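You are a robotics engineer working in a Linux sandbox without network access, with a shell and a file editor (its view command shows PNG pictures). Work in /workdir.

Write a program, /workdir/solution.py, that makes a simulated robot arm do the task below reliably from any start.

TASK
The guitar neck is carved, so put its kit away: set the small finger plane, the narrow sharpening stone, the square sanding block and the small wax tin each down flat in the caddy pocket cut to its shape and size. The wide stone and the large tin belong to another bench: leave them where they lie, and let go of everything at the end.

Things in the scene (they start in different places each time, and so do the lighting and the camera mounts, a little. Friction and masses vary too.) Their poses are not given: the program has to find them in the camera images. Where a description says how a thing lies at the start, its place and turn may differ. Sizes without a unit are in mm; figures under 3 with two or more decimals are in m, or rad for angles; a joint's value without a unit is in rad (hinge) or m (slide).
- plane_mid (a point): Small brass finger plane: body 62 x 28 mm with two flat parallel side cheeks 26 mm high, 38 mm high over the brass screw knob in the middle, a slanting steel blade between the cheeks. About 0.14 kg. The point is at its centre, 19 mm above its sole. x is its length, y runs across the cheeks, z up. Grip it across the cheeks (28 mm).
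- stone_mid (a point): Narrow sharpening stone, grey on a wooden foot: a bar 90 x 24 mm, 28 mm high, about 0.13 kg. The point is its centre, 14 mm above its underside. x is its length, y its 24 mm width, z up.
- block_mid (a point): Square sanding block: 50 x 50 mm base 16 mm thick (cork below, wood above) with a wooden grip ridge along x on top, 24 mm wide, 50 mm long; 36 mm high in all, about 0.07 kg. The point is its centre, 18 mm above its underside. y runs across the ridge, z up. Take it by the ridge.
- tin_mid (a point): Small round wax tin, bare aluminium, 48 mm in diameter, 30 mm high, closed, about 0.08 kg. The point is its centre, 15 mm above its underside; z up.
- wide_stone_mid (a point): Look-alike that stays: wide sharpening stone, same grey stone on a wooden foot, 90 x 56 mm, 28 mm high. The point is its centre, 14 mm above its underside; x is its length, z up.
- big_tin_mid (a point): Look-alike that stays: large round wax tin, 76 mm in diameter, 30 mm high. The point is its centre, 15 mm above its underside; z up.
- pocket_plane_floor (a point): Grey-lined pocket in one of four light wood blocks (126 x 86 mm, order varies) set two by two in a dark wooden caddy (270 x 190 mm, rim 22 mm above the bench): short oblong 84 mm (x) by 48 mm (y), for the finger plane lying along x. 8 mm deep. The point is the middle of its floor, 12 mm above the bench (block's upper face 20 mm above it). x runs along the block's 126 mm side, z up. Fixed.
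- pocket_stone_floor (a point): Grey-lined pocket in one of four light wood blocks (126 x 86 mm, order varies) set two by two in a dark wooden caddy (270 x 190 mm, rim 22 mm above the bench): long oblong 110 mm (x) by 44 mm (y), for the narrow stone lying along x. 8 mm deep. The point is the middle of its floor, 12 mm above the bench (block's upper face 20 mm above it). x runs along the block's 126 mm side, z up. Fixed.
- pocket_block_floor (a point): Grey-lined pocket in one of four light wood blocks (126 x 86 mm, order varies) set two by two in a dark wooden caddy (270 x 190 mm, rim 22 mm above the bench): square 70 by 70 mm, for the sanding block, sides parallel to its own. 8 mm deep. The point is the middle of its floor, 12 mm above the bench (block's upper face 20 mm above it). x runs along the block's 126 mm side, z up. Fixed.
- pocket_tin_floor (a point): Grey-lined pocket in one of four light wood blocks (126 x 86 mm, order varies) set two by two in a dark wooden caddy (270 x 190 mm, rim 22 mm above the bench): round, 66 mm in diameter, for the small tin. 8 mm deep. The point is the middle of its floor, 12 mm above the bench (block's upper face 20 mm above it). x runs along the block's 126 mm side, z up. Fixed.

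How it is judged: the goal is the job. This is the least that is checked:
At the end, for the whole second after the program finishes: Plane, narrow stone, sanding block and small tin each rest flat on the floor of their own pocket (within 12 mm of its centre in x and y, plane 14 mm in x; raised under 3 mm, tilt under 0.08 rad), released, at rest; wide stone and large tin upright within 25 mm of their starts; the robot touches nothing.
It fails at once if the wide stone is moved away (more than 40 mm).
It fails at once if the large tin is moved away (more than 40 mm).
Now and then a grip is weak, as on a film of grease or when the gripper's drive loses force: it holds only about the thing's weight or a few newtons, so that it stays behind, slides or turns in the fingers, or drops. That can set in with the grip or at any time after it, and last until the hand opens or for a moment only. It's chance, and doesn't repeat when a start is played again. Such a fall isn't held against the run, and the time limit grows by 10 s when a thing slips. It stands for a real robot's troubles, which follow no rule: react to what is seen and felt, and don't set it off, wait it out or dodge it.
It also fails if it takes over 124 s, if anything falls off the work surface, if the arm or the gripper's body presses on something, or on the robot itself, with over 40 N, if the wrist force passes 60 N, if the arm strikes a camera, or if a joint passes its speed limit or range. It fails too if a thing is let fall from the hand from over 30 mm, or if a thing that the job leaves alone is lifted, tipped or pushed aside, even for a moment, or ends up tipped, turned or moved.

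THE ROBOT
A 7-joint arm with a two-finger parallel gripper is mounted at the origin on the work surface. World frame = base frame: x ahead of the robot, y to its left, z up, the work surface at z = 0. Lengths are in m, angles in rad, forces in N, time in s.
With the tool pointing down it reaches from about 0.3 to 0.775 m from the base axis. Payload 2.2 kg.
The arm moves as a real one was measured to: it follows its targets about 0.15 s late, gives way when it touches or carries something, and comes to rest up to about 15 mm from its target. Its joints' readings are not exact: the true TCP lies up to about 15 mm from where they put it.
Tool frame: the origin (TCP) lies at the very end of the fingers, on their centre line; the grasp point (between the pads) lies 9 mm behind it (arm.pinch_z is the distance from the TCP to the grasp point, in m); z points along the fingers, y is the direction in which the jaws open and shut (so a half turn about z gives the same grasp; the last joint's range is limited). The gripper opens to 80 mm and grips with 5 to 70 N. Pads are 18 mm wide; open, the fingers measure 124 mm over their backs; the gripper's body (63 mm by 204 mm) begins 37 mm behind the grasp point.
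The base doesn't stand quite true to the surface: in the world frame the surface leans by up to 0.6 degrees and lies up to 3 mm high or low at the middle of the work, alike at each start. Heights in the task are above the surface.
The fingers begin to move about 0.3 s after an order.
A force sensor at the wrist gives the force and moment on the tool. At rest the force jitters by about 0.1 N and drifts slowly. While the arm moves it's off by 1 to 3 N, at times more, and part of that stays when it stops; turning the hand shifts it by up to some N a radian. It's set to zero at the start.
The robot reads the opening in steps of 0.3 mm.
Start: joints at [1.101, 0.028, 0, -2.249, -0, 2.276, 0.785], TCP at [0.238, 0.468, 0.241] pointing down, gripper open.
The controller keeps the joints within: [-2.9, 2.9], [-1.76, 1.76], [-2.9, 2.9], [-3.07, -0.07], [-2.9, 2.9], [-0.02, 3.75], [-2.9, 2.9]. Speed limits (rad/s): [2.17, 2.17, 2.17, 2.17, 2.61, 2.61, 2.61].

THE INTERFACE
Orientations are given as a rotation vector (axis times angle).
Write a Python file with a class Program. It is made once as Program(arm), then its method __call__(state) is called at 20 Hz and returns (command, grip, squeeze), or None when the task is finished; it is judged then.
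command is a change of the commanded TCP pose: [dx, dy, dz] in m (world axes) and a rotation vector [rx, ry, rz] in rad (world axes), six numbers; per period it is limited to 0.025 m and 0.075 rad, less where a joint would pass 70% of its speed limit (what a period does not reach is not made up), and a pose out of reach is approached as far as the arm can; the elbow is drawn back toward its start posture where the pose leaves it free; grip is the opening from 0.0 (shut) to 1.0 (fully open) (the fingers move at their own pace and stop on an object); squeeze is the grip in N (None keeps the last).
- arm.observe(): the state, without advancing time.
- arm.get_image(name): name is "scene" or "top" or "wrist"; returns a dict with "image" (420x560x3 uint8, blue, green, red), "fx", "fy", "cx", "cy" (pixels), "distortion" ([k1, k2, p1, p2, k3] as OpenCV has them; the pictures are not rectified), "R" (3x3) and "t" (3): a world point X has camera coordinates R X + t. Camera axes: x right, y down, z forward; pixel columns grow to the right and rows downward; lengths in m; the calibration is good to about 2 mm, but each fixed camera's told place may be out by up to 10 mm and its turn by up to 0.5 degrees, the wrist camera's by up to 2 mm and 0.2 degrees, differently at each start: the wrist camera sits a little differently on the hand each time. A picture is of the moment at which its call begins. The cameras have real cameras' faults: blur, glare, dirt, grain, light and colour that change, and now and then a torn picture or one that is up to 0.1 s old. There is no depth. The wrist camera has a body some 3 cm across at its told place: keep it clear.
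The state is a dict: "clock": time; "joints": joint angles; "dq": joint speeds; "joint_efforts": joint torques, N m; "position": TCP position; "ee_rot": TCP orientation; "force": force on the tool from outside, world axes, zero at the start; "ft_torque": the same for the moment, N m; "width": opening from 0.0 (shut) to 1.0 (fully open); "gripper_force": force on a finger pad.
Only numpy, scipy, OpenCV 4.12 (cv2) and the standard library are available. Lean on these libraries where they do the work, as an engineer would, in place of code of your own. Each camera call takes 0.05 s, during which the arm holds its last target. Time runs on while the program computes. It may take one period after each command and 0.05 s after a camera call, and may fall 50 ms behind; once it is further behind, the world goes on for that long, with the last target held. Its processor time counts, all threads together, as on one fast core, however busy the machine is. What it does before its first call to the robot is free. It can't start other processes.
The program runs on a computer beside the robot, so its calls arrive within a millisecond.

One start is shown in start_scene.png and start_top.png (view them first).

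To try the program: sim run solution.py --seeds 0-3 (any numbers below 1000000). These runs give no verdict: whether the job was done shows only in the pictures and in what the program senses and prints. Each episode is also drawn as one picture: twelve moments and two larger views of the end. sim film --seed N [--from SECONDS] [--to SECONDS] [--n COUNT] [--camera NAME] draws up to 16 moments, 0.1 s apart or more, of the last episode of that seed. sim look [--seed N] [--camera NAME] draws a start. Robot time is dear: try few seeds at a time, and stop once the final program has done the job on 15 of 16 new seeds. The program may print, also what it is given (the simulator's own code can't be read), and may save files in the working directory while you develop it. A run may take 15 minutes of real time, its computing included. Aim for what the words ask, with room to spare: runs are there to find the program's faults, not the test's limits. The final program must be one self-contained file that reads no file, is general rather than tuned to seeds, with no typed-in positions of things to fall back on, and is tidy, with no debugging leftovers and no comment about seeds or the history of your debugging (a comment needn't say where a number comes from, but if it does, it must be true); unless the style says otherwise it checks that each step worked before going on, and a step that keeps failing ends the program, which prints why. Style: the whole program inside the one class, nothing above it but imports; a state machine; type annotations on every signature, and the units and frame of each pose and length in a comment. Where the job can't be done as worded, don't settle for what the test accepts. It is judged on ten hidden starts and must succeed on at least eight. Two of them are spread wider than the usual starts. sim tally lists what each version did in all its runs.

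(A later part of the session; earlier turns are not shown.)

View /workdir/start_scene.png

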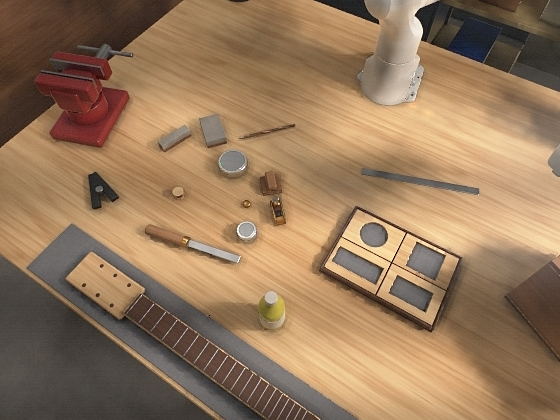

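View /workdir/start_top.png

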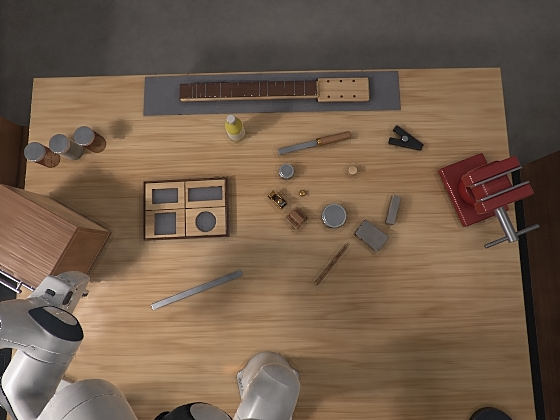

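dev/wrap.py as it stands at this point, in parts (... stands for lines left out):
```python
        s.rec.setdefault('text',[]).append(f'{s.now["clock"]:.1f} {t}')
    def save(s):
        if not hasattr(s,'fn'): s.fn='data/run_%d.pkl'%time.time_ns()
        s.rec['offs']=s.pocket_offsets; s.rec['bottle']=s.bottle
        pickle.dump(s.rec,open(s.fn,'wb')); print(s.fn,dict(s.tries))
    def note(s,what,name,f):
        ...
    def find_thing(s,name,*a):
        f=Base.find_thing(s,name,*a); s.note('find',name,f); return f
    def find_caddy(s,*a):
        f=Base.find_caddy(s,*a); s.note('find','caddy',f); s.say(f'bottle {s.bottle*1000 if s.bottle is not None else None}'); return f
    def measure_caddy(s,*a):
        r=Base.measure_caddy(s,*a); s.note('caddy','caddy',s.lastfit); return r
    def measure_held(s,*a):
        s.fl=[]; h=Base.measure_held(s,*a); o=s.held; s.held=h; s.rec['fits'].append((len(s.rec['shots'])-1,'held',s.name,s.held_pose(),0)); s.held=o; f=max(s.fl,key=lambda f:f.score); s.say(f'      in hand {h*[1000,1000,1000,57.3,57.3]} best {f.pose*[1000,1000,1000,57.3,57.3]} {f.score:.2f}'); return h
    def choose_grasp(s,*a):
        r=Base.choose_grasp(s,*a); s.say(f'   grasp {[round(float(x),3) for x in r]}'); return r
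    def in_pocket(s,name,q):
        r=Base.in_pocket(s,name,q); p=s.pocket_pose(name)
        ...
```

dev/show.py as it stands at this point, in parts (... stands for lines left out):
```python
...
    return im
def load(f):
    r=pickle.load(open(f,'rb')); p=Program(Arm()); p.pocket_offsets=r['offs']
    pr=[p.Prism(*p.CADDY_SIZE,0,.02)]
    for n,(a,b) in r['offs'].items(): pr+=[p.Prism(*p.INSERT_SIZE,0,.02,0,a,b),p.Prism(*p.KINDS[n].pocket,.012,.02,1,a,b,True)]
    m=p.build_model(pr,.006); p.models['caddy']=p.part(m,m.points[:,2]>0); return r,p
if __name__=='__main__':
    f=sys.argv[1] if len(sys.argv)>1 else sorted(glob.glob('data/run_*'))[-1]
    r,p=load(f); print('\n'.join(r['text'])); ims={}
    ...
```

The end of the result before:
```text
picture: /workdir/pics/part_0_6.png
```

```bash
cd /workdir; rm pics/look_*; for s in $(seq 100 129); do sim look --seed $s --camera top; done > looks.txt; python3 -c "
import cv2,numpy as np
im=[cv2.imread(l.split()[1])[90:310,60:500] for l in open('looks.txt')]
for i,m in enumerate(im): cv2.putText(m,str(100+i),(200,210),0,.6,(0,0,0),2)
im+= [im[0]*0]*2
cv2.imwrite('m.png',np.vstack([np.hstack(im[i:i+4]) for i in range(0,32,4)]))"; rm looks.txt
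```

View /workdir/m.png

View /workdir/pics/part_0_6.png

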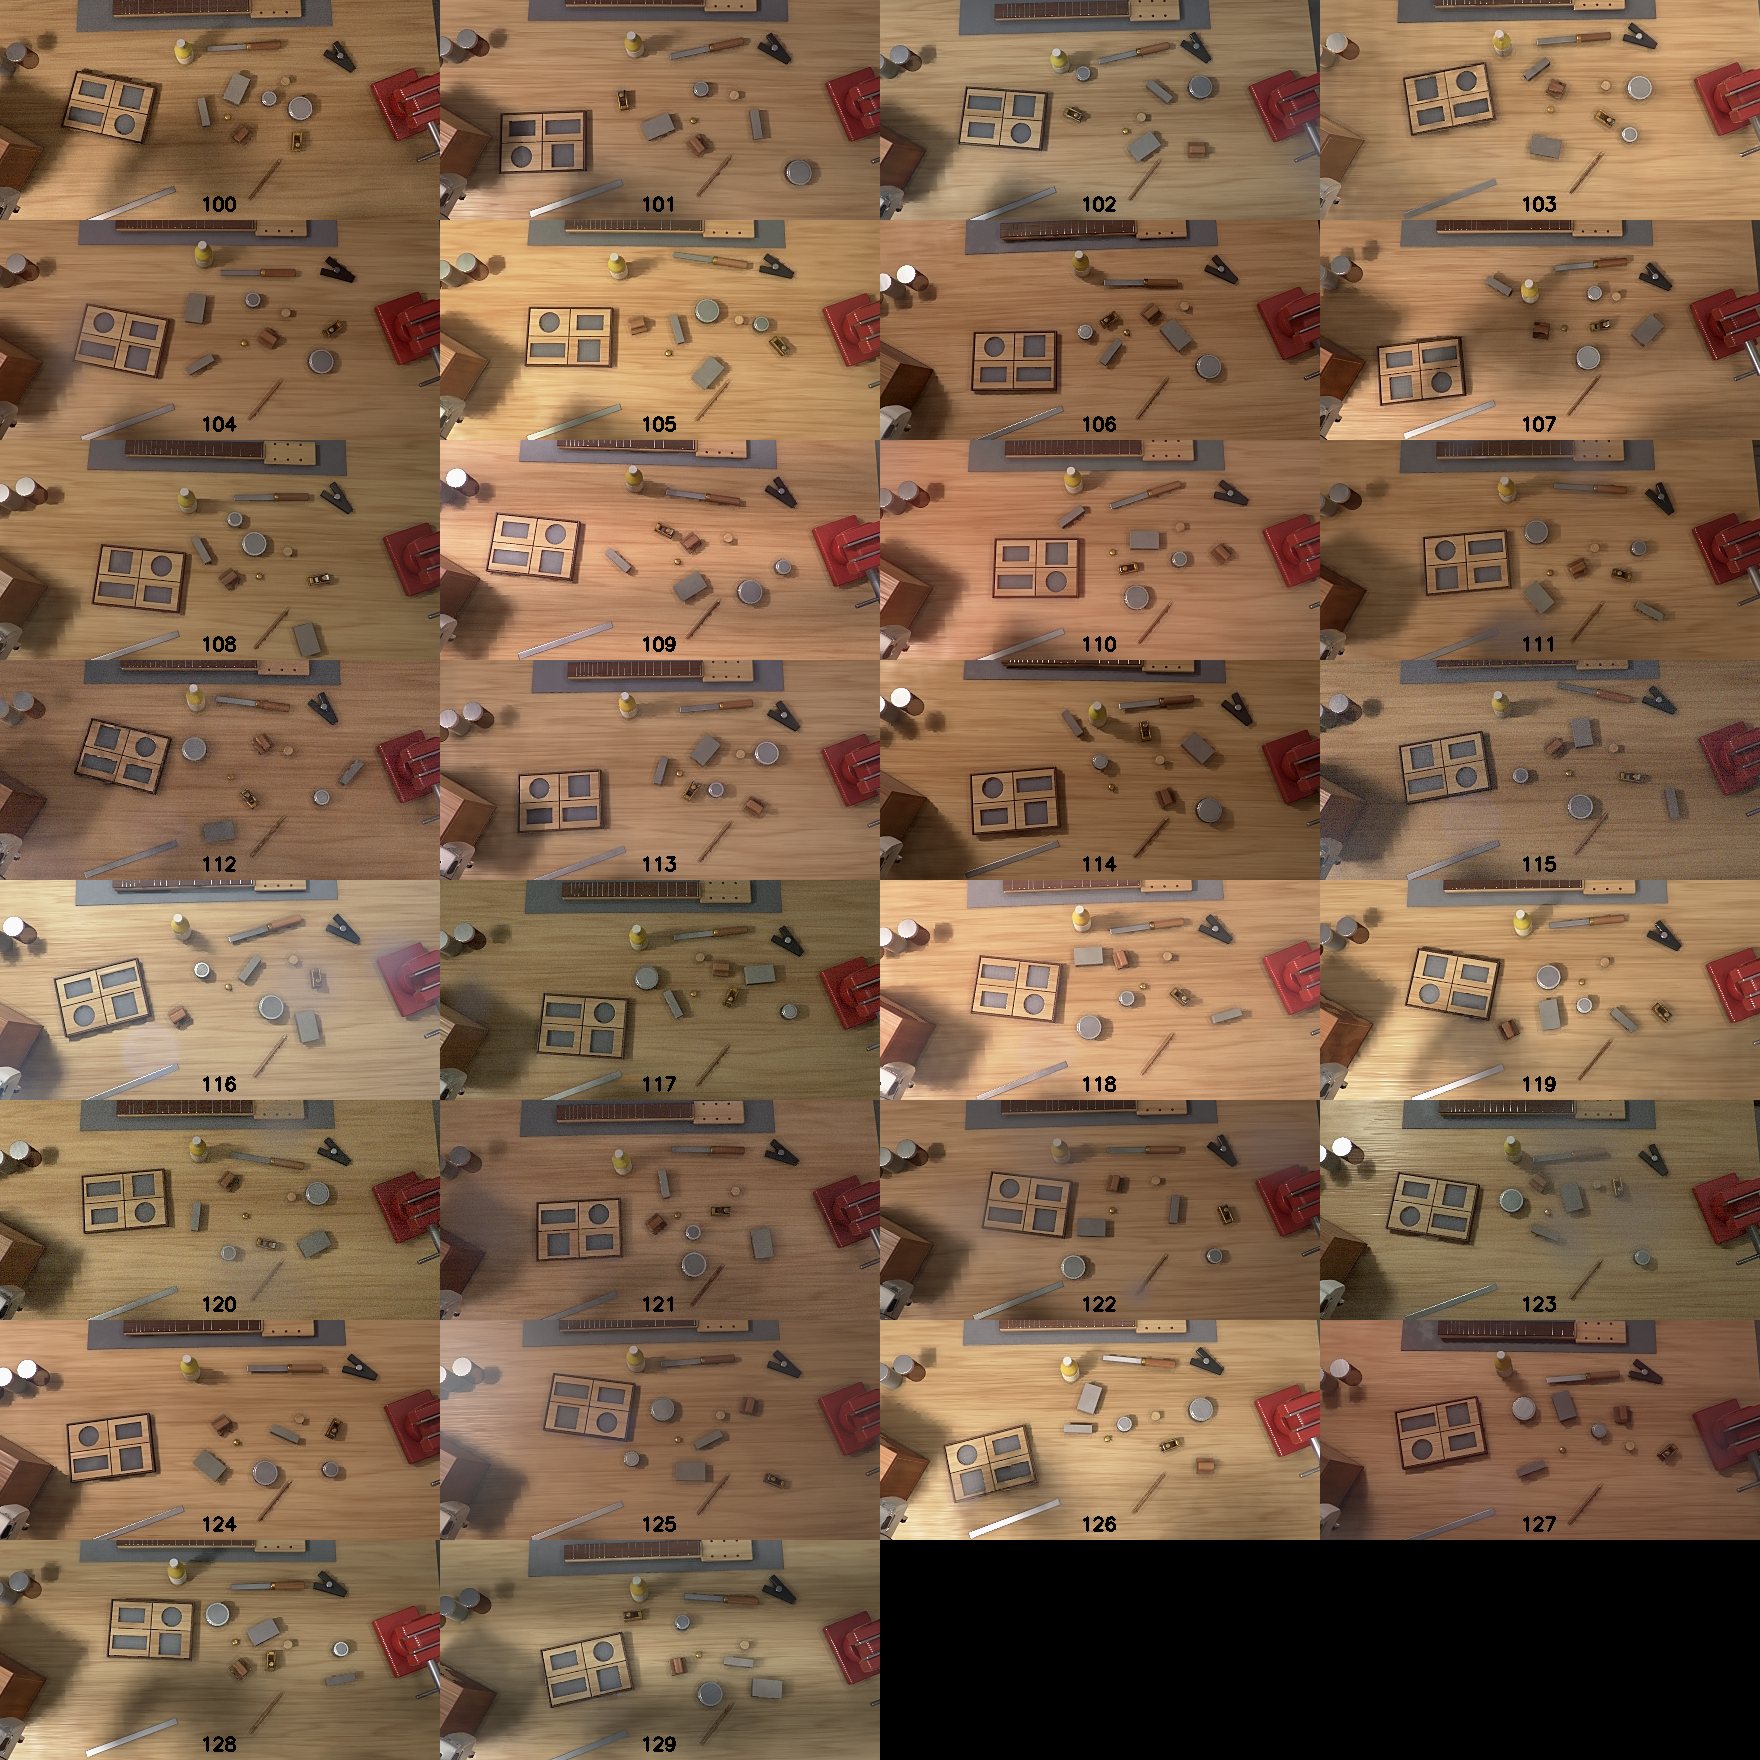

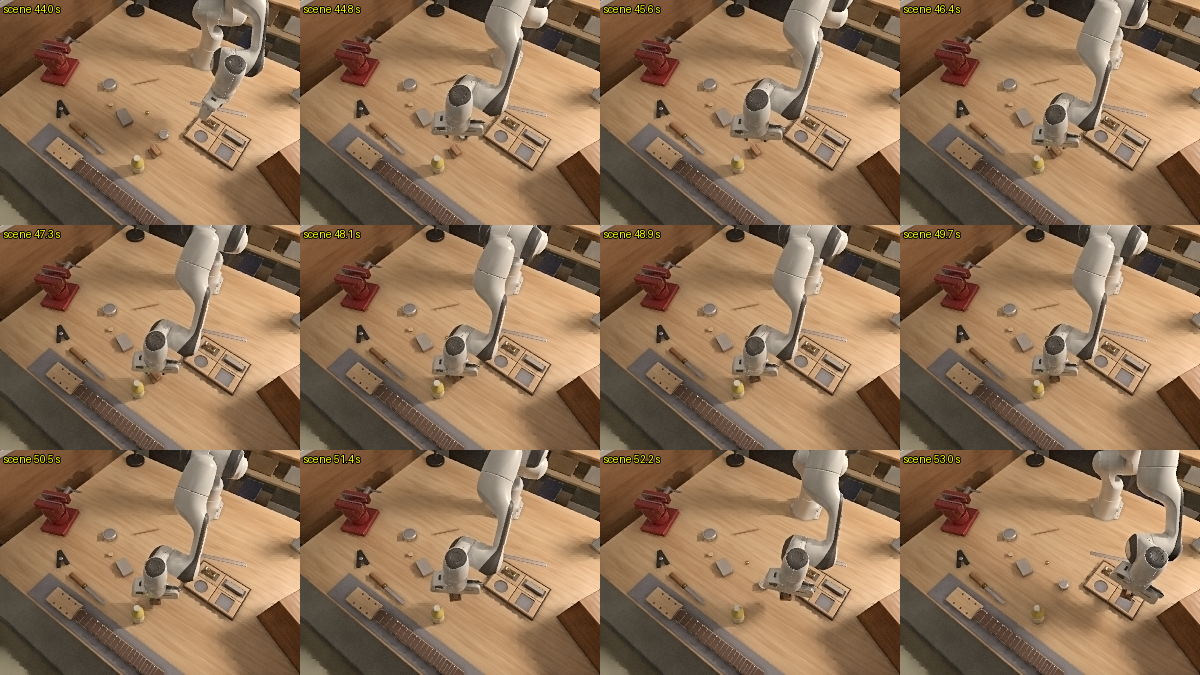

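```bash
cd /workdir; cat > dev/t6.py <<'E'
import sys; sys.path.insert(0,'dev')
from show import *
rows=[]
for f in sorted(glob.glob('data/survey*'))[:4]:
  sh,_=pickle.load(open(f,'rb')); p=Program(Arm())
  X,Y=np.meshgrid(np.arange(.85,.25,-.003),np.arange(.7,-.8,-.003),indexing='ij')
  vs=[p.prepare(sh[i],None) for i in(0,2)]; ims=[cv2.undistort(sh[i]['image'],np.array([[sh[i]['fx'],0,sh[i]['cx']],[0,sh[i]['fy'],sh[i]['cy']],[0,0,1]]),sh[i]['distortion']) for i in (0,2)]
  row=[]
  for z in(.0,.06,.13):
    o=[cv2.remap(im,p.project(v,np.dstack([X,Y,X*0+z])),None,1) for v,im in zip(vs,ims)]
    o=(o[0]//2+o[1]//2); o[17::33,::33]=255;o[18::33,::33]=255; row.append(o)
  rows.append(np.hstack(row))
rows.append(np.hstack([cv2.resize(sh[2]['image'][20:170,0:150],(500,500),interpolation=2),cv2.resize(sh[0]['image'][130:280,410:560],(500,500),interpolation=2),np.zeros((500,500,3),np.uint8)]))
cv2.imwrite('m.png',np.vstack([r[:,:1500] for r in rows]))
E
python3 dev/t6.py
```

View /workdir/m.png

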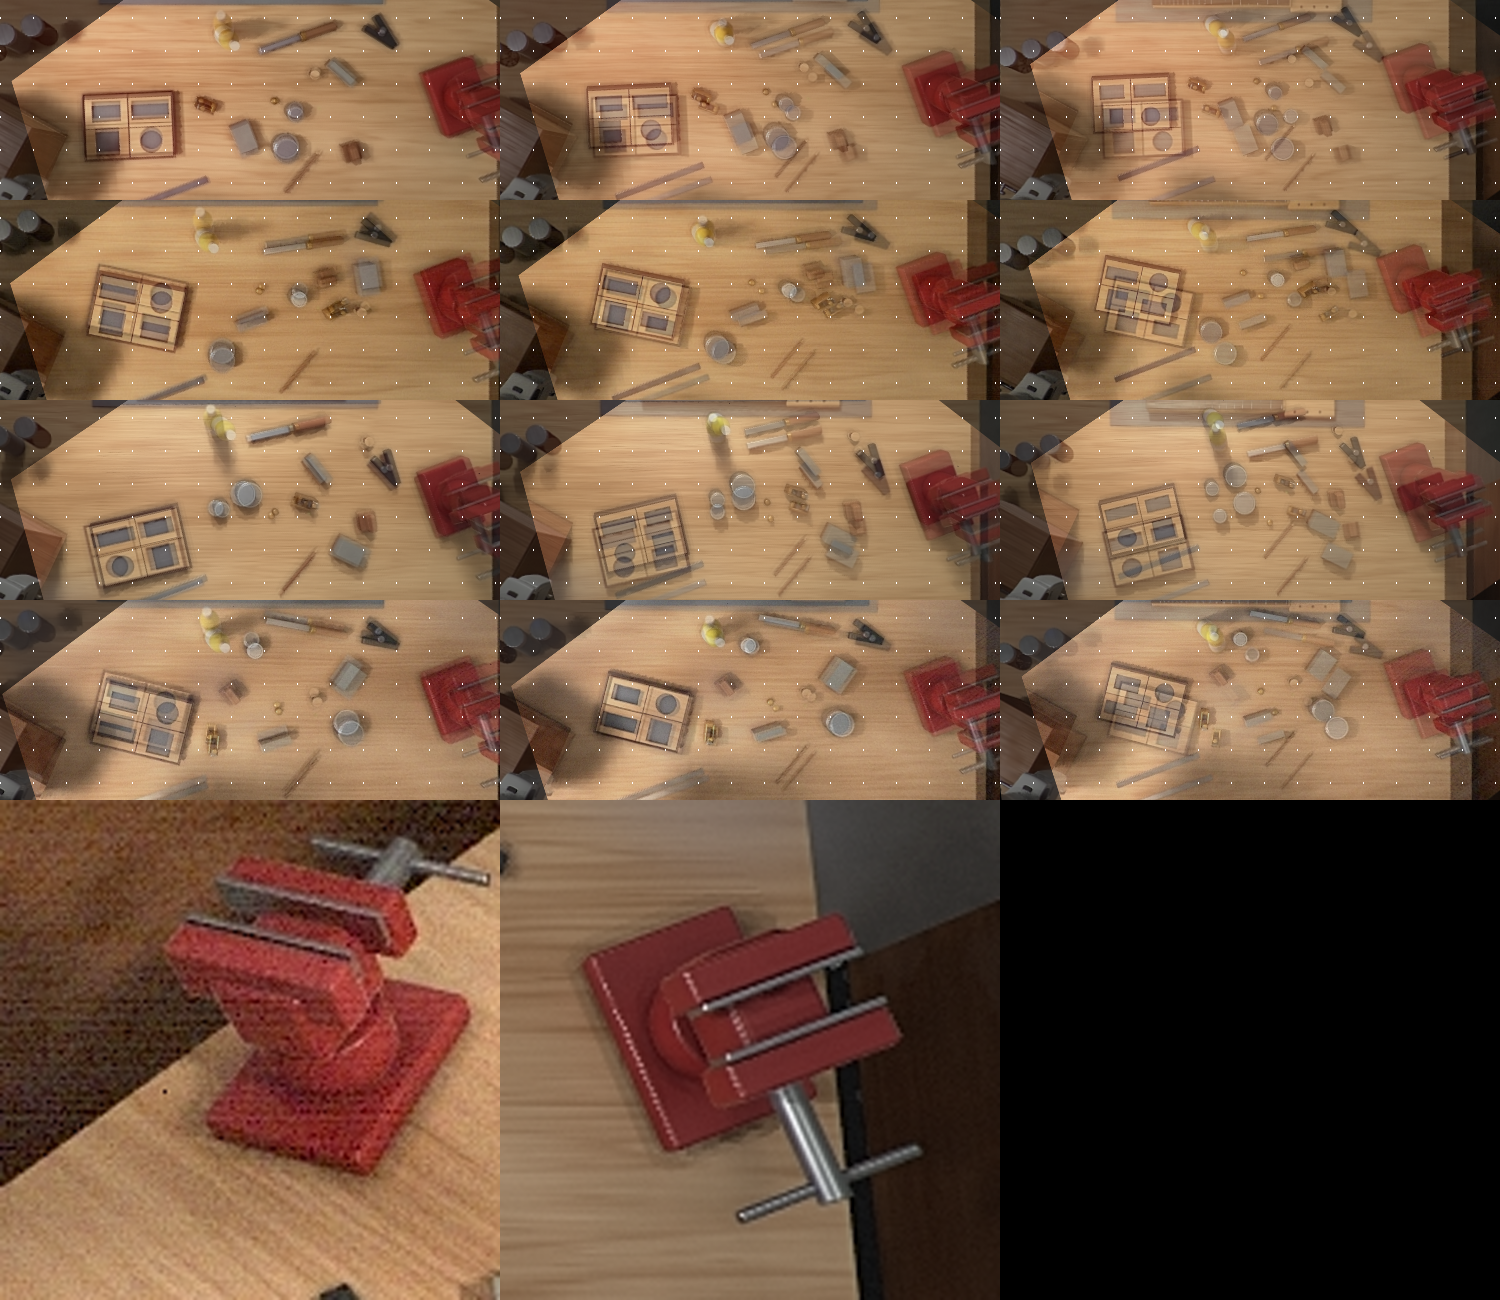

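```bash
cd /workdir; python3 - <<'E'
exec(open('dev/ed.py').read())
rep("from scipy.optimize","from scipy.ndimage import distance_transform_edt, map_coordinates\nfrom scipy.optimize")
rep('''        grip_width: float = 0.0
        grip_height: float = 0.0            # of the TCP above the underside
''','''        grip_widths: tuple = ()             # across it and, if the jaws span that, along it
        grip_height: float = 0.0            # of the TCP above the underside
        most_slide: float = 0.0             # how far from its middle it may be gripped across

    class Grip(NamedTuple):
        """A way to take a thing, in the thing's level frame (m, rad)."""
        turn: float             # the hand's yaw once the pads lie flat on the thing
        skew: float             # further yaw before that: the closing pads turn the thing into line
        slide: float            # the TCP's x
        width: float            # of the thing between the pads
''')
rep("0.024, 0.014),\n        \"plane\"","(0.024,), 0.014, 0.026),\n        \"plane\"")
rep("0.028, 0.013)","(0.028, 0.060), 0.013, 0.010)")
rep("0.024, 0.021)","(0.024, 0.048), 0.021, 0.008)")
rep("0.048, 0.014)","(0.048,), 0.014)")
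rep('''        tones: np.ndarray

''','''        tones: np.ndarray
        weights: np.ndarray

''')
rep("np.arange(-0.55, 0.50, MAP_CELL)","np.arange(-0.66, 0.60, MAP_CELL)")
between("    # The hand (m, TCP","    # TCP poses",'''    # The hand (m, TCP frame): a finger's outline in y and z, and points of the body and the camera
    # in x and y of the hand's level frame
    MAX_OPENING = 0.080
    PAD_WIDTH = 0.018
    FINGER_OUTLINE = ((-0.003, 0.002), (0.017, 0.002), (-0.003, -0.02), (0.03, -0.045), (0.0, -0.045))
    BODY_POINTS = np.array([*itertools.product(np.linspace(-0.0315, 0.0315, 3), np.linspace(-0.102, 0.102, 11)),
                            *itertools.product((0.05, 0.075, 0.099), (-0.002, 0.014, 0.030))])
    BODY_HEIGHT = 0.046                 # of the body's underside above the TCP

    # The glue bottle (m, its own frame): the one tall thing that stands among the kit
    BOTTLE = (Prism(0.052, 0.0, 0.0, 0.012), Prism(0.052, 0.0, 0.012, 0.060), Prism(0.024, 0.0, 0.115, 0.135, 1))

''')
rep("(0.56, -0.29), (0.56, 0.01))","(0.56, -0.29), (0.59, 0.01))")
rep("TRAVEL_HEIGHT = 0.15 ","TRAVEL_HEIGHT = 0.165")
rep("if self.goal[2] < height - 0.11:","if self.goal[2] < height - 0.125:")
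rep('''        self.bottle: Optional[np.ndarray] = None            # x and y (m), world
''','''        self.elbow_room = np.ones(self.MAP_X.shape)         # distance to anything tall (m)
''')
rep('''        self.held = np.zeros(5) ''','''        self.grip = self.Grip(0.0, 0.0, 0.0, 0.0)           # how it is taken
        self.held = np.zeros(5) ''')
rep("            self.bottle = self.find_bottle([overhead] + self.views)\n","")
rep('''            self.heights = [(*caddy.pose[:3], 1.0)]
''','''            self.heights = [(*caddy.pose[:3], 1.0)]
            self.elbow_room = self.map_tall_things(overhead)
''')
between("        kind, pose = self.KINDS[name], self.things[name]\n        yaw, skew","        yield from self.settle(0.01)\n        fit = self.measure(name",'''        kind, pose = self.KINDS[name], self.things[name]
        self.grip = self.choose_grip(pose)
        self.opening = self.jaw_opening(self.grip)
        yield from self.rise()
        pose[2] = self.support_height(pose)
        yield from self.move(self.grip_pose(pose, self.grip, self.TRAVEL_HEIGHT), 0.28)
''')
between("        self.things[name] = fit.pose\n        if abs(self.wrap(fit","    def lift(",'''        self.things[name] = fit.pose
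        if self.in_pocket(name, fit.pose):
            return self.tick_off()
        self.grip = self.choose_grip(fit.pose)
        self.opening = self.jaw_opening(self.grip)
        above = self.grip_pose(fit.pose, self.grip, self.CLOSE_HEIGHT)
        if self.body_room(above) < -0.005:
            self.reason = f"something tall leaves no room for the hand at the {name}"
            return "give up"
        if self.body_room(above) < 0.04 or abs(above[3] - self.goal[3]) > 0.2:
            yield from self.move(np.r_[above[:2], self.goal[2], above[3:]], 0.1, 0.3)
            yield from self.settle(0.004)

        yield from self.move(above, 0.085)
        yield from self.settle(0.004)
        fit = self.measure(name, self.look(), fit.pose, 0.006, False)
        if fit.score < self.MIN_CLOSE_SCORE:
            self.reason = f"the {name} cannot be made out from close by"
            return "approach"
        self.things[name] = fit.pose
        if kind.colour == "grey" and not self.on_caddy(fit.pose):
            self.heights.append((*fit.pose[:3], 4.0))
        yield from self.move(self.grip_pose(fit.pose, self.grip, self.goal[2] - fit.pose[2]), 0.05, 0.2)
        return "grasp"

    def grasp(self) -> State:
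        """Goes down around the thing and closes on it."""
        kind, pose = self.KINDS[self.name], self.things[self.name]
        pressing = self.pressing(6.0)
        free = yield from self.move(self.grip_pose(pose, self.grip, kind.grip_height), 0.035, stop=pressing)
        if free:
            yield from self.settle(0.003)
        if not free or pressing():
            self.reason = f"the fingers met something on the way down to the {self.name}"
            return "approach"
        yield from self.work_jaws(0.0)
        self.held_width = self.width()
        if abs(self.held_width - self.grip.width) > 0.009:
            self.reason = f"the jaws did not close on the {self.name}'s sides"
            yield from self.work_jaws(max(self.held_width + 2 * self.JAW_MARGIN, self.jaw_opening(self.grip)))
            return "approach"

        expected = self.held_by(self.grip)
        expected[2] = pose[2] - self.now["position"][2]
        model, view = self.models[self.name], self.in_hand(self.look())
        turns = np.arange(-7, 8) * 0.04 if kind.period else [0.0]
        fit = self.refine(model, [view], self.search(model, [view], expected, 0.006, 0.001, turns).pose, 0.001)
        self.held = fit.pose if fit.score > self.MIN_CLOSE_SCORE else expected
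        self.things[self.name] = self.held_pose()
        return "lift"

''')
between("    def lift(","    def set_back",'''    def lift(self) -> State:
        """Lifts the thing clear and makes sure that it has come along and sits as it did."""
        gripped = self.held
        if (yield from self.move(self.goal + [0, 0, 0.03, 0, 0], 0.04, stop=self.dropped)):
            yield from self.settle(0.006)
            self.held = self.measure_held(self.look())
        if self.dropped():
            self.reason = f"the {self.name} slipped out as it was lifted"
            print(self.reason)
            yield from self.work_jaws(self.held_width + 2 * self.JAW_MARGIN)
            return "approach"
        slid = np.linalg.norm(self.held[:3] - gripped[:3]) > 0.005 or abs(self.held[4]) > 0.15
        weak = self.now["gripper_force"] < self.SQUEEZE / 2
        return "set back" if (slid or weak) and self.tries[self.name] < self.MAX_TRIES - 1 else "carry"

''')
rep('''f"the {self.name} slid in the fingers"''','''f"the {self.name} is not held firmly"''')
rep("self.measure_held(self.without_caddy(view), 0.12)","self.measure_held(self.without_caddy(view))")
rep("    MAX_TRIES","    MIN_CLOSE_SCORE = 0.25              # of a fit to a thing that is known to be about there\n    MAX_TRIES")
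rep("end = self.place_pose(self.goal[3])","end = self.place_pose(self.held, self.goal[3])")
rep("seated = self.place_pose(self.goal[3])","seated = self.place_pose(self.held, self.goal[3])")
between("        yield from self.move(np.r_[self.goal[:2], pose[2] + self.CLOSE","        self.things[self.name] = fit.pose\n        return self.tick",'''        yield from self.rise()
        yield from self.settle(0.01)
        fit = self.measure(self.name, self.look(), pose, 0.012, False)
        self.reason = f"the {self.name} did not come to lie in its pocket"
        if fit.score < self.MIN_CLOSE_SCORE:
            return "recover"
''')
between("    def bottle_clearance","    def obstacle_map",'''    def body_room(self, hands: np.ndarray) -> np.ndarray:
        """The gap (m) between anything tall and the body or camera, for each hand pose (world)."""
        x, y, yaw = (hands[..., i, None] for i in (0, 1, 3))
        ahead, aside = self.BODY_POINTS.T
        rows = (x + ahead * np.cos(yaw) - aside * np.sin(yaw) - self.MAP_X[0, 0]) / self.MAP_CELL
        columns = (y + ahead * np.sin(yaw) + aside * np.cos(yaw) - self.MAP_Y[0, 0]) / self.MAP_CELL
        return map_coordinates(self.elbow_room, [rows, columns], order=1, mode="nearest").min(axis=-1)

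''')
between("    def choose_grasp","    @staticmethod\n    def curve",'''    def grip_pose(self, pose: np.ndarray, grip: Grip, height: float) -> np.ndarray:
        """The hand pose (world) for a grip on a thing, with the TCP `height` (m) above its underside."""
        return np.array([pose[0] + grip.slide * np.cos(pose[3]), pose[1] + grip.slide * np.sin(pose[3]),
                         pose[2] + height, pose[3] + grip.turn + grip.skew, 0.0])

    def held_by(self, grip: Grip) -> np.ndarray:
        """The pose, in the hand's level frame, that a grip should give the thing."""
        return np.array([-grip.slide * np.cos(grip.turn), 0.0, -self.KINDS[self.name].grip_height, -grip.turn, 0.0])

    def jaw_opening(self, grip: Grip) -> float:
        """The gap (m) with which the pads pass the thing."""
        return min(self.MAX_OPENING, (grip.width + 2 * self.JAW_MARGIN) / np.cos(grip.skew)
                   + self.PAD_WIDTH * abs(np.tan(grip.skew)))

    def choose_grip(self, pose: np.ndarray) -> Grip:
        """The grip that keeps the fingers off other things and the hand's body off anything tall.

        It is square across the thing's middle unless something is in the way, here or at the pocket.
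        """
        kind = self.KINDS[self.name]
        across, *along = kind.grip_widths
        if kind.period:
            skews = np.arange(-5, 6) * 0.14
            grips = [self.Grip(count * np.pi, skew, share * kind.most_slide, across)
                     for count in range(-5, 5) for skew in skews for share in (-1, -0.5, 0, 0.5, 1)]
            grips += [self.Grip((count + 0.5) * np.pi, skew, 0.0, width) for width in along
                      for count in range(-5, 5) for skew in skews if abs(skew) < 0.2]
        else:
            grips = [self.Grip(yaw - pose[3], 0.0, 0.0, across) for yaw in np.arange(-np.pi, 1.5 * np.pi, 0.13)]
        near = np.hypot(self.MAP_X - pose[0], self.MAP_Y - pose[1]) < 0.1
        x, y = self.MAP_X[near], self.MAP_Y[near]
        obstacles = (self.obstacle_map() * (self.distance_map(pose, kind.size) > 0.004))[near]

        def cost(grip: "Program.Grip") -> float:
            hand, held = self.grip_pose(pose, grip, 0.0), self.held_by(grip)
            if not self.wrist_allows(hand):
                return np.inf
            ahead, aside = self.local(hand, x, y)
            beyond = np.abs(aside) - self.jaw_opening(grip) / 2
            swept = (np.abs(ahead) < 0.015) & (beyond > -0.006) & (beyond < 0.024)
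            if grip.skew:
                swept |= self.outside(*self.local(held, ahead, aside), *kind.size[:2]) < 0
            placed = self.place_pose(held, hand[3])
            return (0.04 * obstacles[swept].sum() + 3 * abs(grip.skew) + 30 * abs(grip.slide)
                    + 1.2 * (grip.width != across)
                    + 0.05 * (abs(hand[3] - self.goal[3]) * 2 + abs(placed[3] - hand[3]))
                    + 300 * max(0.0, 0.016 - self.body_room(hand)) + 50 * max(0.0, 0.03 - self.body_room(hand))
                    + 70 * np.clip(0.02 - self.body_room(placed), 0.0, 0.03))

        return min(grips, key=cost)

    def place_pose(self, held: np.ndarray, yaw: float) -> np.ndarray:
        """The hand pose (world) that seats a thing held so in its pocket, turning little from `yaw`."""
        pocket, (length, width) = self.pocket_pose(self.name), self.KINDS[self.name].pocket
        step = np.pi if length > width > 0 else np.pi / 2 if width else np.pi / 4
        first = self.wrap(pocket[3] - held[3], step) if width else self.wrap(pocket[3], step)
        hands = np.array([[*pocket[:3], first + count * step, 0.0] for count in range(-4, 7)])
        hands = hands[self.wrist_allows(hands.T)]
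        hands[:, :3] -= [self.turn(hand) @ held[:3] for hand in hands]
        cramped = np.clip(0.03 - self.body_room(hands), 0.0, 0.03)
        return hands[(np.abs(hands[:, 3] - yaw) + 50 * cramped).argmin()]

''')
between("    def wrist_allows","    def body_room",'''    def wrist_allows(hand: np.ndarray) -> Any:
        """Whether the last joint stays in its range at a hand pose (world)."""
        return np.abs(np.pi / 4 + np.arctan2(hand[1], hand[0]) - hand[3]) < 2.72

''')
rep("x, y, yaw = routes[..., 0], routes[..., 1], routes[..., 3]","x, y = routes[..., 0], routes[..., 1]")
rep("        room = self.bottle_clearance(x, y, yaw).min(axis=1)\n","""        room = self.body_room(routes)
        cramped = np.maximum(0.0, np.minimum(0.03, min(room[0, 0], room[0, -1])) - room)
""")
rep("30 * np.maximum(0, 0.025 - room)","30 * cramped.max(axis=1) + 2 * cramped.sum(axis=1)")
rep('''        if room[best] < 0.015:
            height = self.caddy[2] + self.BOTTLE_TOP + 0.015 - self.BODY_HEIGHT''','''        if room[best].min() < 0.02 and cramped[best].max() > 0.003:
            height = self.caddy[2] + self.BOTTLE[-1].top + 0.02 - self.BODY_HEIGHT''')
between("    def measure_held","    def without_caddy",'''    def in_hand(self, view: View) -> View:
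        """The view with the hand's level frame in the place of the world."""
        hand = np.eye(4)
        hand[:3, :3] = Rotation.from_rotvec(self.now["ee_rot"]).as_matrix() * [1, -1, -1]
        hand[:3, 3] = self.now["position"]
        return view._replace(projection=view.projection @ hand, eye=hand[:3, :3].T @ (view.eye - hand[:3, 3]))

    def measure_held(self, view: View) -> np.ndarray:
        """The held thing's pose in the hand: as before, unless it has plainly slid or turned."""
        model, view = self.models[self.name], self.in_hand(view)
        unmoved = self.refine(model, [view], self.held, 0.001)
        moved = max((self.refine(model, [view], self.held + [0, 0, -sag, 0, pitch], 0.003, True)
                     for sag in (0.002, 0.007) for pitch in (-0.2, 0.0, 0.2)), key=lambda fit: fit.score)
        return moved.pose if moved.score > max(self.MIN_SCORE, unmoved.score + 0.15) else self.held

''')
rep("False, 0.25, 6)","False, 0.25, 5)")
# models
rep('''                ring = [(p.length / 2 * c, p.length / 2 * s, -s, c)''','''                ring = [(p.length / 2 * c, p.length / 2 * s, -s, c, 1)''')
rep("(x, side * p.width / 2, -side, 0) for","(x, side * p.width / 2, -side, 0, 1) for")
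rep("ring += [(side * p.length / 2, y, 0, side) for y in across for side in (1, -1)]","ring += [(side * p.length / 2, y, 0, side, end_weight) for y in across for side in (1, -1)]")
rep("tx, ty, 0, p.tone)\n                     for x, y, tx, ty in ring","tx, ty, 0, p.tone, weight)\n                     for x, y, tx, ty, weight in ring")
rep("table[:, 6])","table[:, 6], table[:, 7])")
rep('''        """Samples the upper and lower outline of each prism every `spacing` m."""
''','''        """Samples the upper and lower outline of each prism every `spacing` m.

        The ends of a long thing weigh more, since they alone fix where it lies along its length.
        """
        end_weight = 2.0 if prisms[0].length > 2 * prisms[0].width else 1.0
''')
rep("self.Model(model.prisms, model.points[chosen], model.tangents[chosen], model.tones[chosen])","self.Model(model.prisms, *(column[chosen] for column in model[1:]))")
rep("wanted.astype(np.float32).ravel() / len(wanted)","wanted.astype(np.float32).ravel()")
rep("        rays, moves = rays.astype","        wanted *= model.weights[:, None] / model.weights.sum()\n        rays, moves = rays.astype")
rep('''            inside = (self.outside(x - p.x, y - p.y, p.length, p.width) < 0) & (z > p.bottom) & (z < p.top)''','''            graze = 0.0 if p.hollow else 0.06 * steps[..., 0]
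            inside = (self.outside(x - p.x, y - p.y, p.length, p.width) < graze) & (z > p.bottom) & (z < p.top)''')
rep("the thing doesn't hide from the camera.","the thing neither hides from the camera nor shows end-on.")
rep('''                                            pose, shifts) for view in views], axis=0)
''','''                                            pose, shifts) for view in views], axis=0)
            scores -= 0.04 * np.sum(shifts ** 2, axis=1) / reach ** 2
''')
rep('''        """The best pose on a grid: level shifts up to `reach` (m) and the given turns (rad)."""''','''        """The best pose on a grid of turns (rad) and level shifts up to `reach` (m); near ones win ties."""''')
rep('''        tint -= cv2.resize((bench.astype(np.float32) - 128) / gain + middle, size)''','''        drift = np.float32([0.15, 0.06, 0.05, 0.6])
        tint -= cv2.resize(np.clip((bench.astype(np.float32) - 128) / gain, -drift, drift) + middle, size)''')
between("    def find_caddy","    def room_map",'''    def caddy_model(self, pocket_offsets: dict[str, np.ndarray]) -> Model:
        """The caddy's rim and inserts, with the pockets whose x and y (m, caddy frame) are given."""
        prisms = [self.Prism(*self.CADDY_SIZE, 0.0, self.INSERT_TOP)]
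        prisms += [self.Prism(*self.INSERT_SIZE, 0.0, self.INSERT_TOP, 0, *place) for place in self.INSERT_PLACES]
        prisms += [self.Prism(*self.KINDS[name].pocket, self.POCKET_FLOOR, self.INSERT_TOP, 1, *place, True)
                   for name, place in pocket_offsets.items()]
        model = self.build_model(prisms, 0.006)
        return self.part(model, model.points[:, 2] > 0)

    def find_caddy(self, views: Sequence[View]) -> Fit:
        """Finds four grey patches set two by two, fits the caddy's edges and tells which pocket is which."""
        tint = self.mosaic(views, self.INSERT_TOP)
        grey = np.clip(tint[..., 0] - tint[..., 1], -0.1, 0.4)
        yaws, stack = np.arange(0, np.pi, np.pi / 40), []
        for yaw in yaws:
            x, y = self.stencil(yaw, 0.08)
            wood = (self.outside(x, y, *self.INSERT_SIZE) < 0) & (self.outside(x, y, 0.112, 0.072) > 0)
            patch = self.mean_under(grey, self.outside(x, y, 0.056, 0.042) < 0) - self.mean_under(grey, wood)
            shifts = np.rint(self.INSERT_PLACES @ self.turn([0, 0, 0, yaw, 0])[:2, :2].T / self.MAP_CELL)
            four = np.array([np.roll(patch, -shift.astype(int), axis=(0, 1)) for shift in shifts])
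            stack.append(four.min(axis=0) + four.mean(axis=0))

        frame, fits = self.caddy_model({}), []
        for guess, _ in self.peaks(stack, yaws, True, 2):
            near = self.best_views(views, frame, guess)
            pose = max((self.search(frame, near[-1:], guess + [0, 0, z, 0, 0], 0.012, 0.002, np.arange(-5, 6) * 0.015)
                        for z in (-0.012, -0.004, 0.004, 0.012)), key=lambda fit: fit.score).pose
            fits.append((self.refine(frame, near, pose, 0.01), near))
        (pose, _), near = max(fits, key=lambda pair: pair[0].score)

        def pocket_score(name: str, place: np.ndarray) -> float:
            model = self.caddy_model({name: place})
            return self.search(self.part(model, model.tones > 0), near, pose, 0.002, 0.001, [0.0]).score

        scores = [[pocket_score(name, place) for place in self.INSERT_PLACES] for name in self.KIT]
        order = linear_sum_assignment(scores, maximize=True)[1]
        self.pocket_offsets = dict(zip(self.KIT, self.INSERT_PLACES[order]))
        self.models["caddy"] = self.caddy_model(self.pocket_offsets)
        return self.refine(self.models["caddy"], near, pose, 0.01)

    def map_tall_things(self, overhead: View) -> np.ndarray:
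        """Each map cell's distance (m) from the yellow bottle and from big red or brown furniture."""
        tint = self.mosaic(self.views, self.caddy[2] + 0.02)
        furniture = (self.cue(tint, "brown") > 0.6) & (self.distance_map(self.caddy, self.CADDY_SIZE) > 0.015)
        for axis in (self.MAP_X, self.MAP_Y):
            furniture &= axis == axis
        labels = cv2.connectedComponents(cv2.morphologyEx(furniture.astype(np.uint8), cv2.MORPH_OPEN,
                                                          np.ones((7, 7), np.uint8)))[1]
        big = np.isin(labels, np.setdiff1d(labels[:, [0, -1]], 0))
        room = distance_transform_edt(~big) * self.MAP_CELL if big.any() else np.ones_like(self.MAP_X)

        yellow = self.cue(self.mosaic([overhead] + self.views, 0.09), "yellow")
        blobs = self.mean_under(yellow, np.hypot(*self.stencil(0.0, 0.028)) < 0.028)
        (guess, score), = self.peaks([blobs], [0.0], True, 1)
        if score < 0.2:
            return room
        guess[2] = self.caddy[2]
        model = self.build_model(self.BOTTLE, 0.003)
        near = self.best_views(self.views, model, guess)
        pose = self.refine(model, near, self.search(model, near, guess, 0.03, 0.002, [0.0]).pose, 0.003).pose
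        return np.minimum(room, self.distance_map(pose, (self.BOTTLE[0].length, 0.0)))

'''.replace('''        for axis in (self.MAP_X, self.MAP_Y):
            furniture &= axis == axis
''',''))
rep('''    INSERT_OFFSET = (0.064, 0.044)
    POCKET_FLOOR, INSERT_TOP, RIM_TOP = 0.012, 0.020, 0.022''','''    INSERT_PLACES = np.array([(0.064, 0.044), (0.064, -0.044), (-0.064, 0.044), (-0.064, -0.044)])
    POCKET_FLOOR, INSERT_TOP = 0.012, 0.020''')
rep('''        scores, turns = np.where(allowed''','''        return self.peaks(stack, yaws, allowed, count)

    def peaks(self, stack: Sequence[np.ndarray], yaws: Sequence[float], allowed: Any, count: int) -> list[Fit]:
        """The best few poses (world) in score maps, one map for each yaw (rad)."""
        scores, turns = np.where(allowed''')
save()
w=open('/workdir/dev/wrap.py').read()
w=w.replace("; s.rec['bottle']=s.bottle","").replace("; s.say(f'bottle {s.bottle*1000 if s.bottle is not None else None}')","")
w=w.replace("choose_grasp","choose_grip").replace("r]}'); return r","r]} room {s.body_room(s.grip_pose(a[0],r,0)):.3f} {s.body_room(s.place_pose(s.held_by(r),s.grip_pose(a[0],r,0)[3])):.3f}'); return r")
w=w.replace("s.say(f'      in hand {h*[1000,1000,1000,57.3,57.3]} best","s.say(f'      in hand {h*[1000,1000,1000,57.3,57.3]} unmoved {s.fl[0].score:.2f} best")
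open('/workdir/dev/wrap.py','w').write(w)
w=open('/workdir/dev/show.py').read()
i=w.index("    pr=[p.Prism"); j=w.index("if __name__")
open('/workdir/dev/show.py','w').write(w[:i]+"    p.models['caddy']=p.caddy_model(r['offs']); return r,p\n"+w[j:])
E
cat > dev/t7.py <<'E'
import sys,time; sys.path.insert(0,'dev')
from show import *
import solution
np.set_printoptions(suppress=True,linewidth=200,precision=2)
src=open('solution.py').read().replace("        return max(fits, key=lambda fit: fit.score)\n","        print(' ',name,np.sort([f.score for f in fits])[::-1][:2],end='')\n        return max(fits, key=lambda fit: fit.score)\n").replace("        order = linear","        S=np.array(scores); print(' pockets',np.sort([S[range(4),list(q)].sum() for q in itertools.permutations(range(4))])[::-1][:2],np.array([f[0].score for f in fits]),end='')\n        order = linear").replace("        return np.minimum(room, self.dist","        self.bot=(pose,model,near[-1])\n        return np.minimum(room, self.dist")
exec(src)
rows=[]
for f in (sys.argv[1:] or sorted(glob.glob('data/survey*.pkl'))+sorted(glob.glob('data/run*.pkl'))[1:]):
    r=pickle.load(open(f,'rb')); p=Program(Arm()); t=time.process_time()
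    top,sh=(r[0][0],[r[0][i] for i in(3,5,7)]) if 'surv' in f else (r['shots'][0],r['shots'][1:6])
    p.views=[p.prepare(s,s['st']) for s in sh]; c=p.find_caddy(p.views); p.caddy=c.pose; p.heights=[(*c.pose[:3],1)]; print(f' caddy {c.score:.2f}',end='')
    p.elbow_room=p.map_tall_things(p.prepare(top,None)); tint=p.mosaic(p.views,c.pose[2]+.025)
    for n in ("wide stone", "large tin", "tin", "stone", "plane", "block"): p.things[n]=p.find_thing(n,tint).pose
    print(' t',round(time.process_time()-t,1))
    im=(np.dstack([p.cue(tint,k) for k in('grey','brown')]+[p.elbow_room<=0])*170).clip(0,255).astype(np.uint8)
    for n,v in p.things.items(): cv2.putText(im,n[:2],p.cell(v)[::-1],0,.35,(255,255,255))
    pose,m,v=p.bot; p.models['b']=m; s=sh[[x is v for x in p.views].index(True)]; o=draw(p,s,'b',pose); u=p.project(v,pose[:3]+[0,0,.06])
    rows.append(np.hstack([im,cv2.getRectSubPix(o,(140,im.shape[0]),tuple(map(float,u)))]))
while len(rows)%3: rows.append(rows[0]*0)
cv2.imwrite('m.png',cv2.resize(np.vstack([np.hstack(rows[i:i+3]) for i in range(0,len(rows),3)]),None,fx=1.4,fy=1.4))
E
export OMP_NUM_THREADS=1 OPENBLAS_NUM_THREADS=1; python3 dev/t7.py
```

View /workdir/m.png

```text
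 pockets [4.79 3.55] [0.78 0.38] caddy 1.06  wide stone [1.63 0.86]  large tin [1.53 0.6 ]  tin [1.59 0.85]  stone [1.49 0.84]  plane [0.86 0.61]  block [1.21 1.17] t 2.1
 pockets [5.43 4.03] [0.75 0.41] caddy 1.07  wide stone [1.53 0.93]  large tin [1.31 0.68]  tin [1.53 0.65]  stone [1.56 1.  ]  plane [0.94 0.51]  block [1.18 1.08] t 2.3
 pockets [2.63 2.49] [0.71 0.34] caddy 0.82  wide stone [1.46 0.94]  large tin [1.58 0.53]  tin [1.56 0.68]  stone [1.54 0.9 ]  plane [0.88 0.52]  block [1.27 1.19] t 2.3
 pockets [3.16 2.39] [0.72 0.11] caddy 0.80  wide stone [1.6  0.82]  large tin [1.55 0.6 ]  tin [1.36 0.64]  stone [1.24 0.94]  plane [0.86 0.66]  block [1.11 0.78] t 2.9
 pockets [4.59 3.5 ] [0.69 0.36] caddy 0.94  wide stone [1.49 0.89]  large tin [1.66 0.55]  tin [1.54 0.59]  stone [1.55 0.84]  plane [0.82 0.61]  block [1.27 0.94] t 2.0
 pockets [4.65 3.6 ] [0.71 0.43] caddy 0.96  wide stone [1.58 0.82]  large tin [1.59 0.64]  tin [1.49 0.62]  stone [1.53 0.87]  plane [0.78 0.6 ]  block [1.21 1.  ] t 3.1
 pockets [3.4  2.71] [0.65 0.34] caddy 0.81  wide stone [1.2  0.85]  large tin [1.59 0.75]  tin [1.19 0.72]  stone [1.43 0.86]  plane [0.92 0.55]  block [1.09 0.63] t 2.1
 pockets [4.19 3.32] [0.71 0.39] caddy 0.91  wide stone [1.6  0.95]  large tin [1.61 0.65]  tin [1.62 0.91]  stone [1.57 0.84]  plane [0.86 0.47]  block [1.2  0.75] t 2.5
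 pockets [5.11 3.75] [0.77 0.4 ] caddy 1.05  wide stone [1.75 0.9 ]  large tin [1.61 0.58]  tin [1.58 0.73]  stone [1.62 0.73]  plane [0.92 0.43]  block [1.17 0.7 ] t 2.2
 pockets [3.17 2.38] [0.72 0.09] caddy 0.83  wide stone [1.62 0.84]  large tin [1.56 0.51]  tin [1.47 0.67]  stone [1.36 0.96]  plane [0.97 0.53]  block [0.75 0.72] t 2.5
 pockets [3.06 2.46] [0.73 0.35] caddy 0.79  wide stone [1.48 0.73]  large tin [1.62 0.68]  tin [1.65 0.68]  stone [1.58 0.86]  plane [0.79 0.5 ]  block [1.26 0.98] t 2.3
 pockets [4.02 2.97] [0.66 0.32] caddy 0.85  wide stone [1.45 0.85]  large tin [1.57 0.57]  tin [1.56 0.63]  stone [1.5  0.67]  plane [0.78 0.46]  block [0.94 0.66] t 2.4
 pockets [4.32 3.33] [0.73 0.41] caddy 0.93  wide stone [1.6  0.96]  large tin [1.62 0.63]  tin [1.71 0.77]  stone [1.58 0.74]  plane [0.81 0.59]  block [1.08 1.05] t 2.3
```

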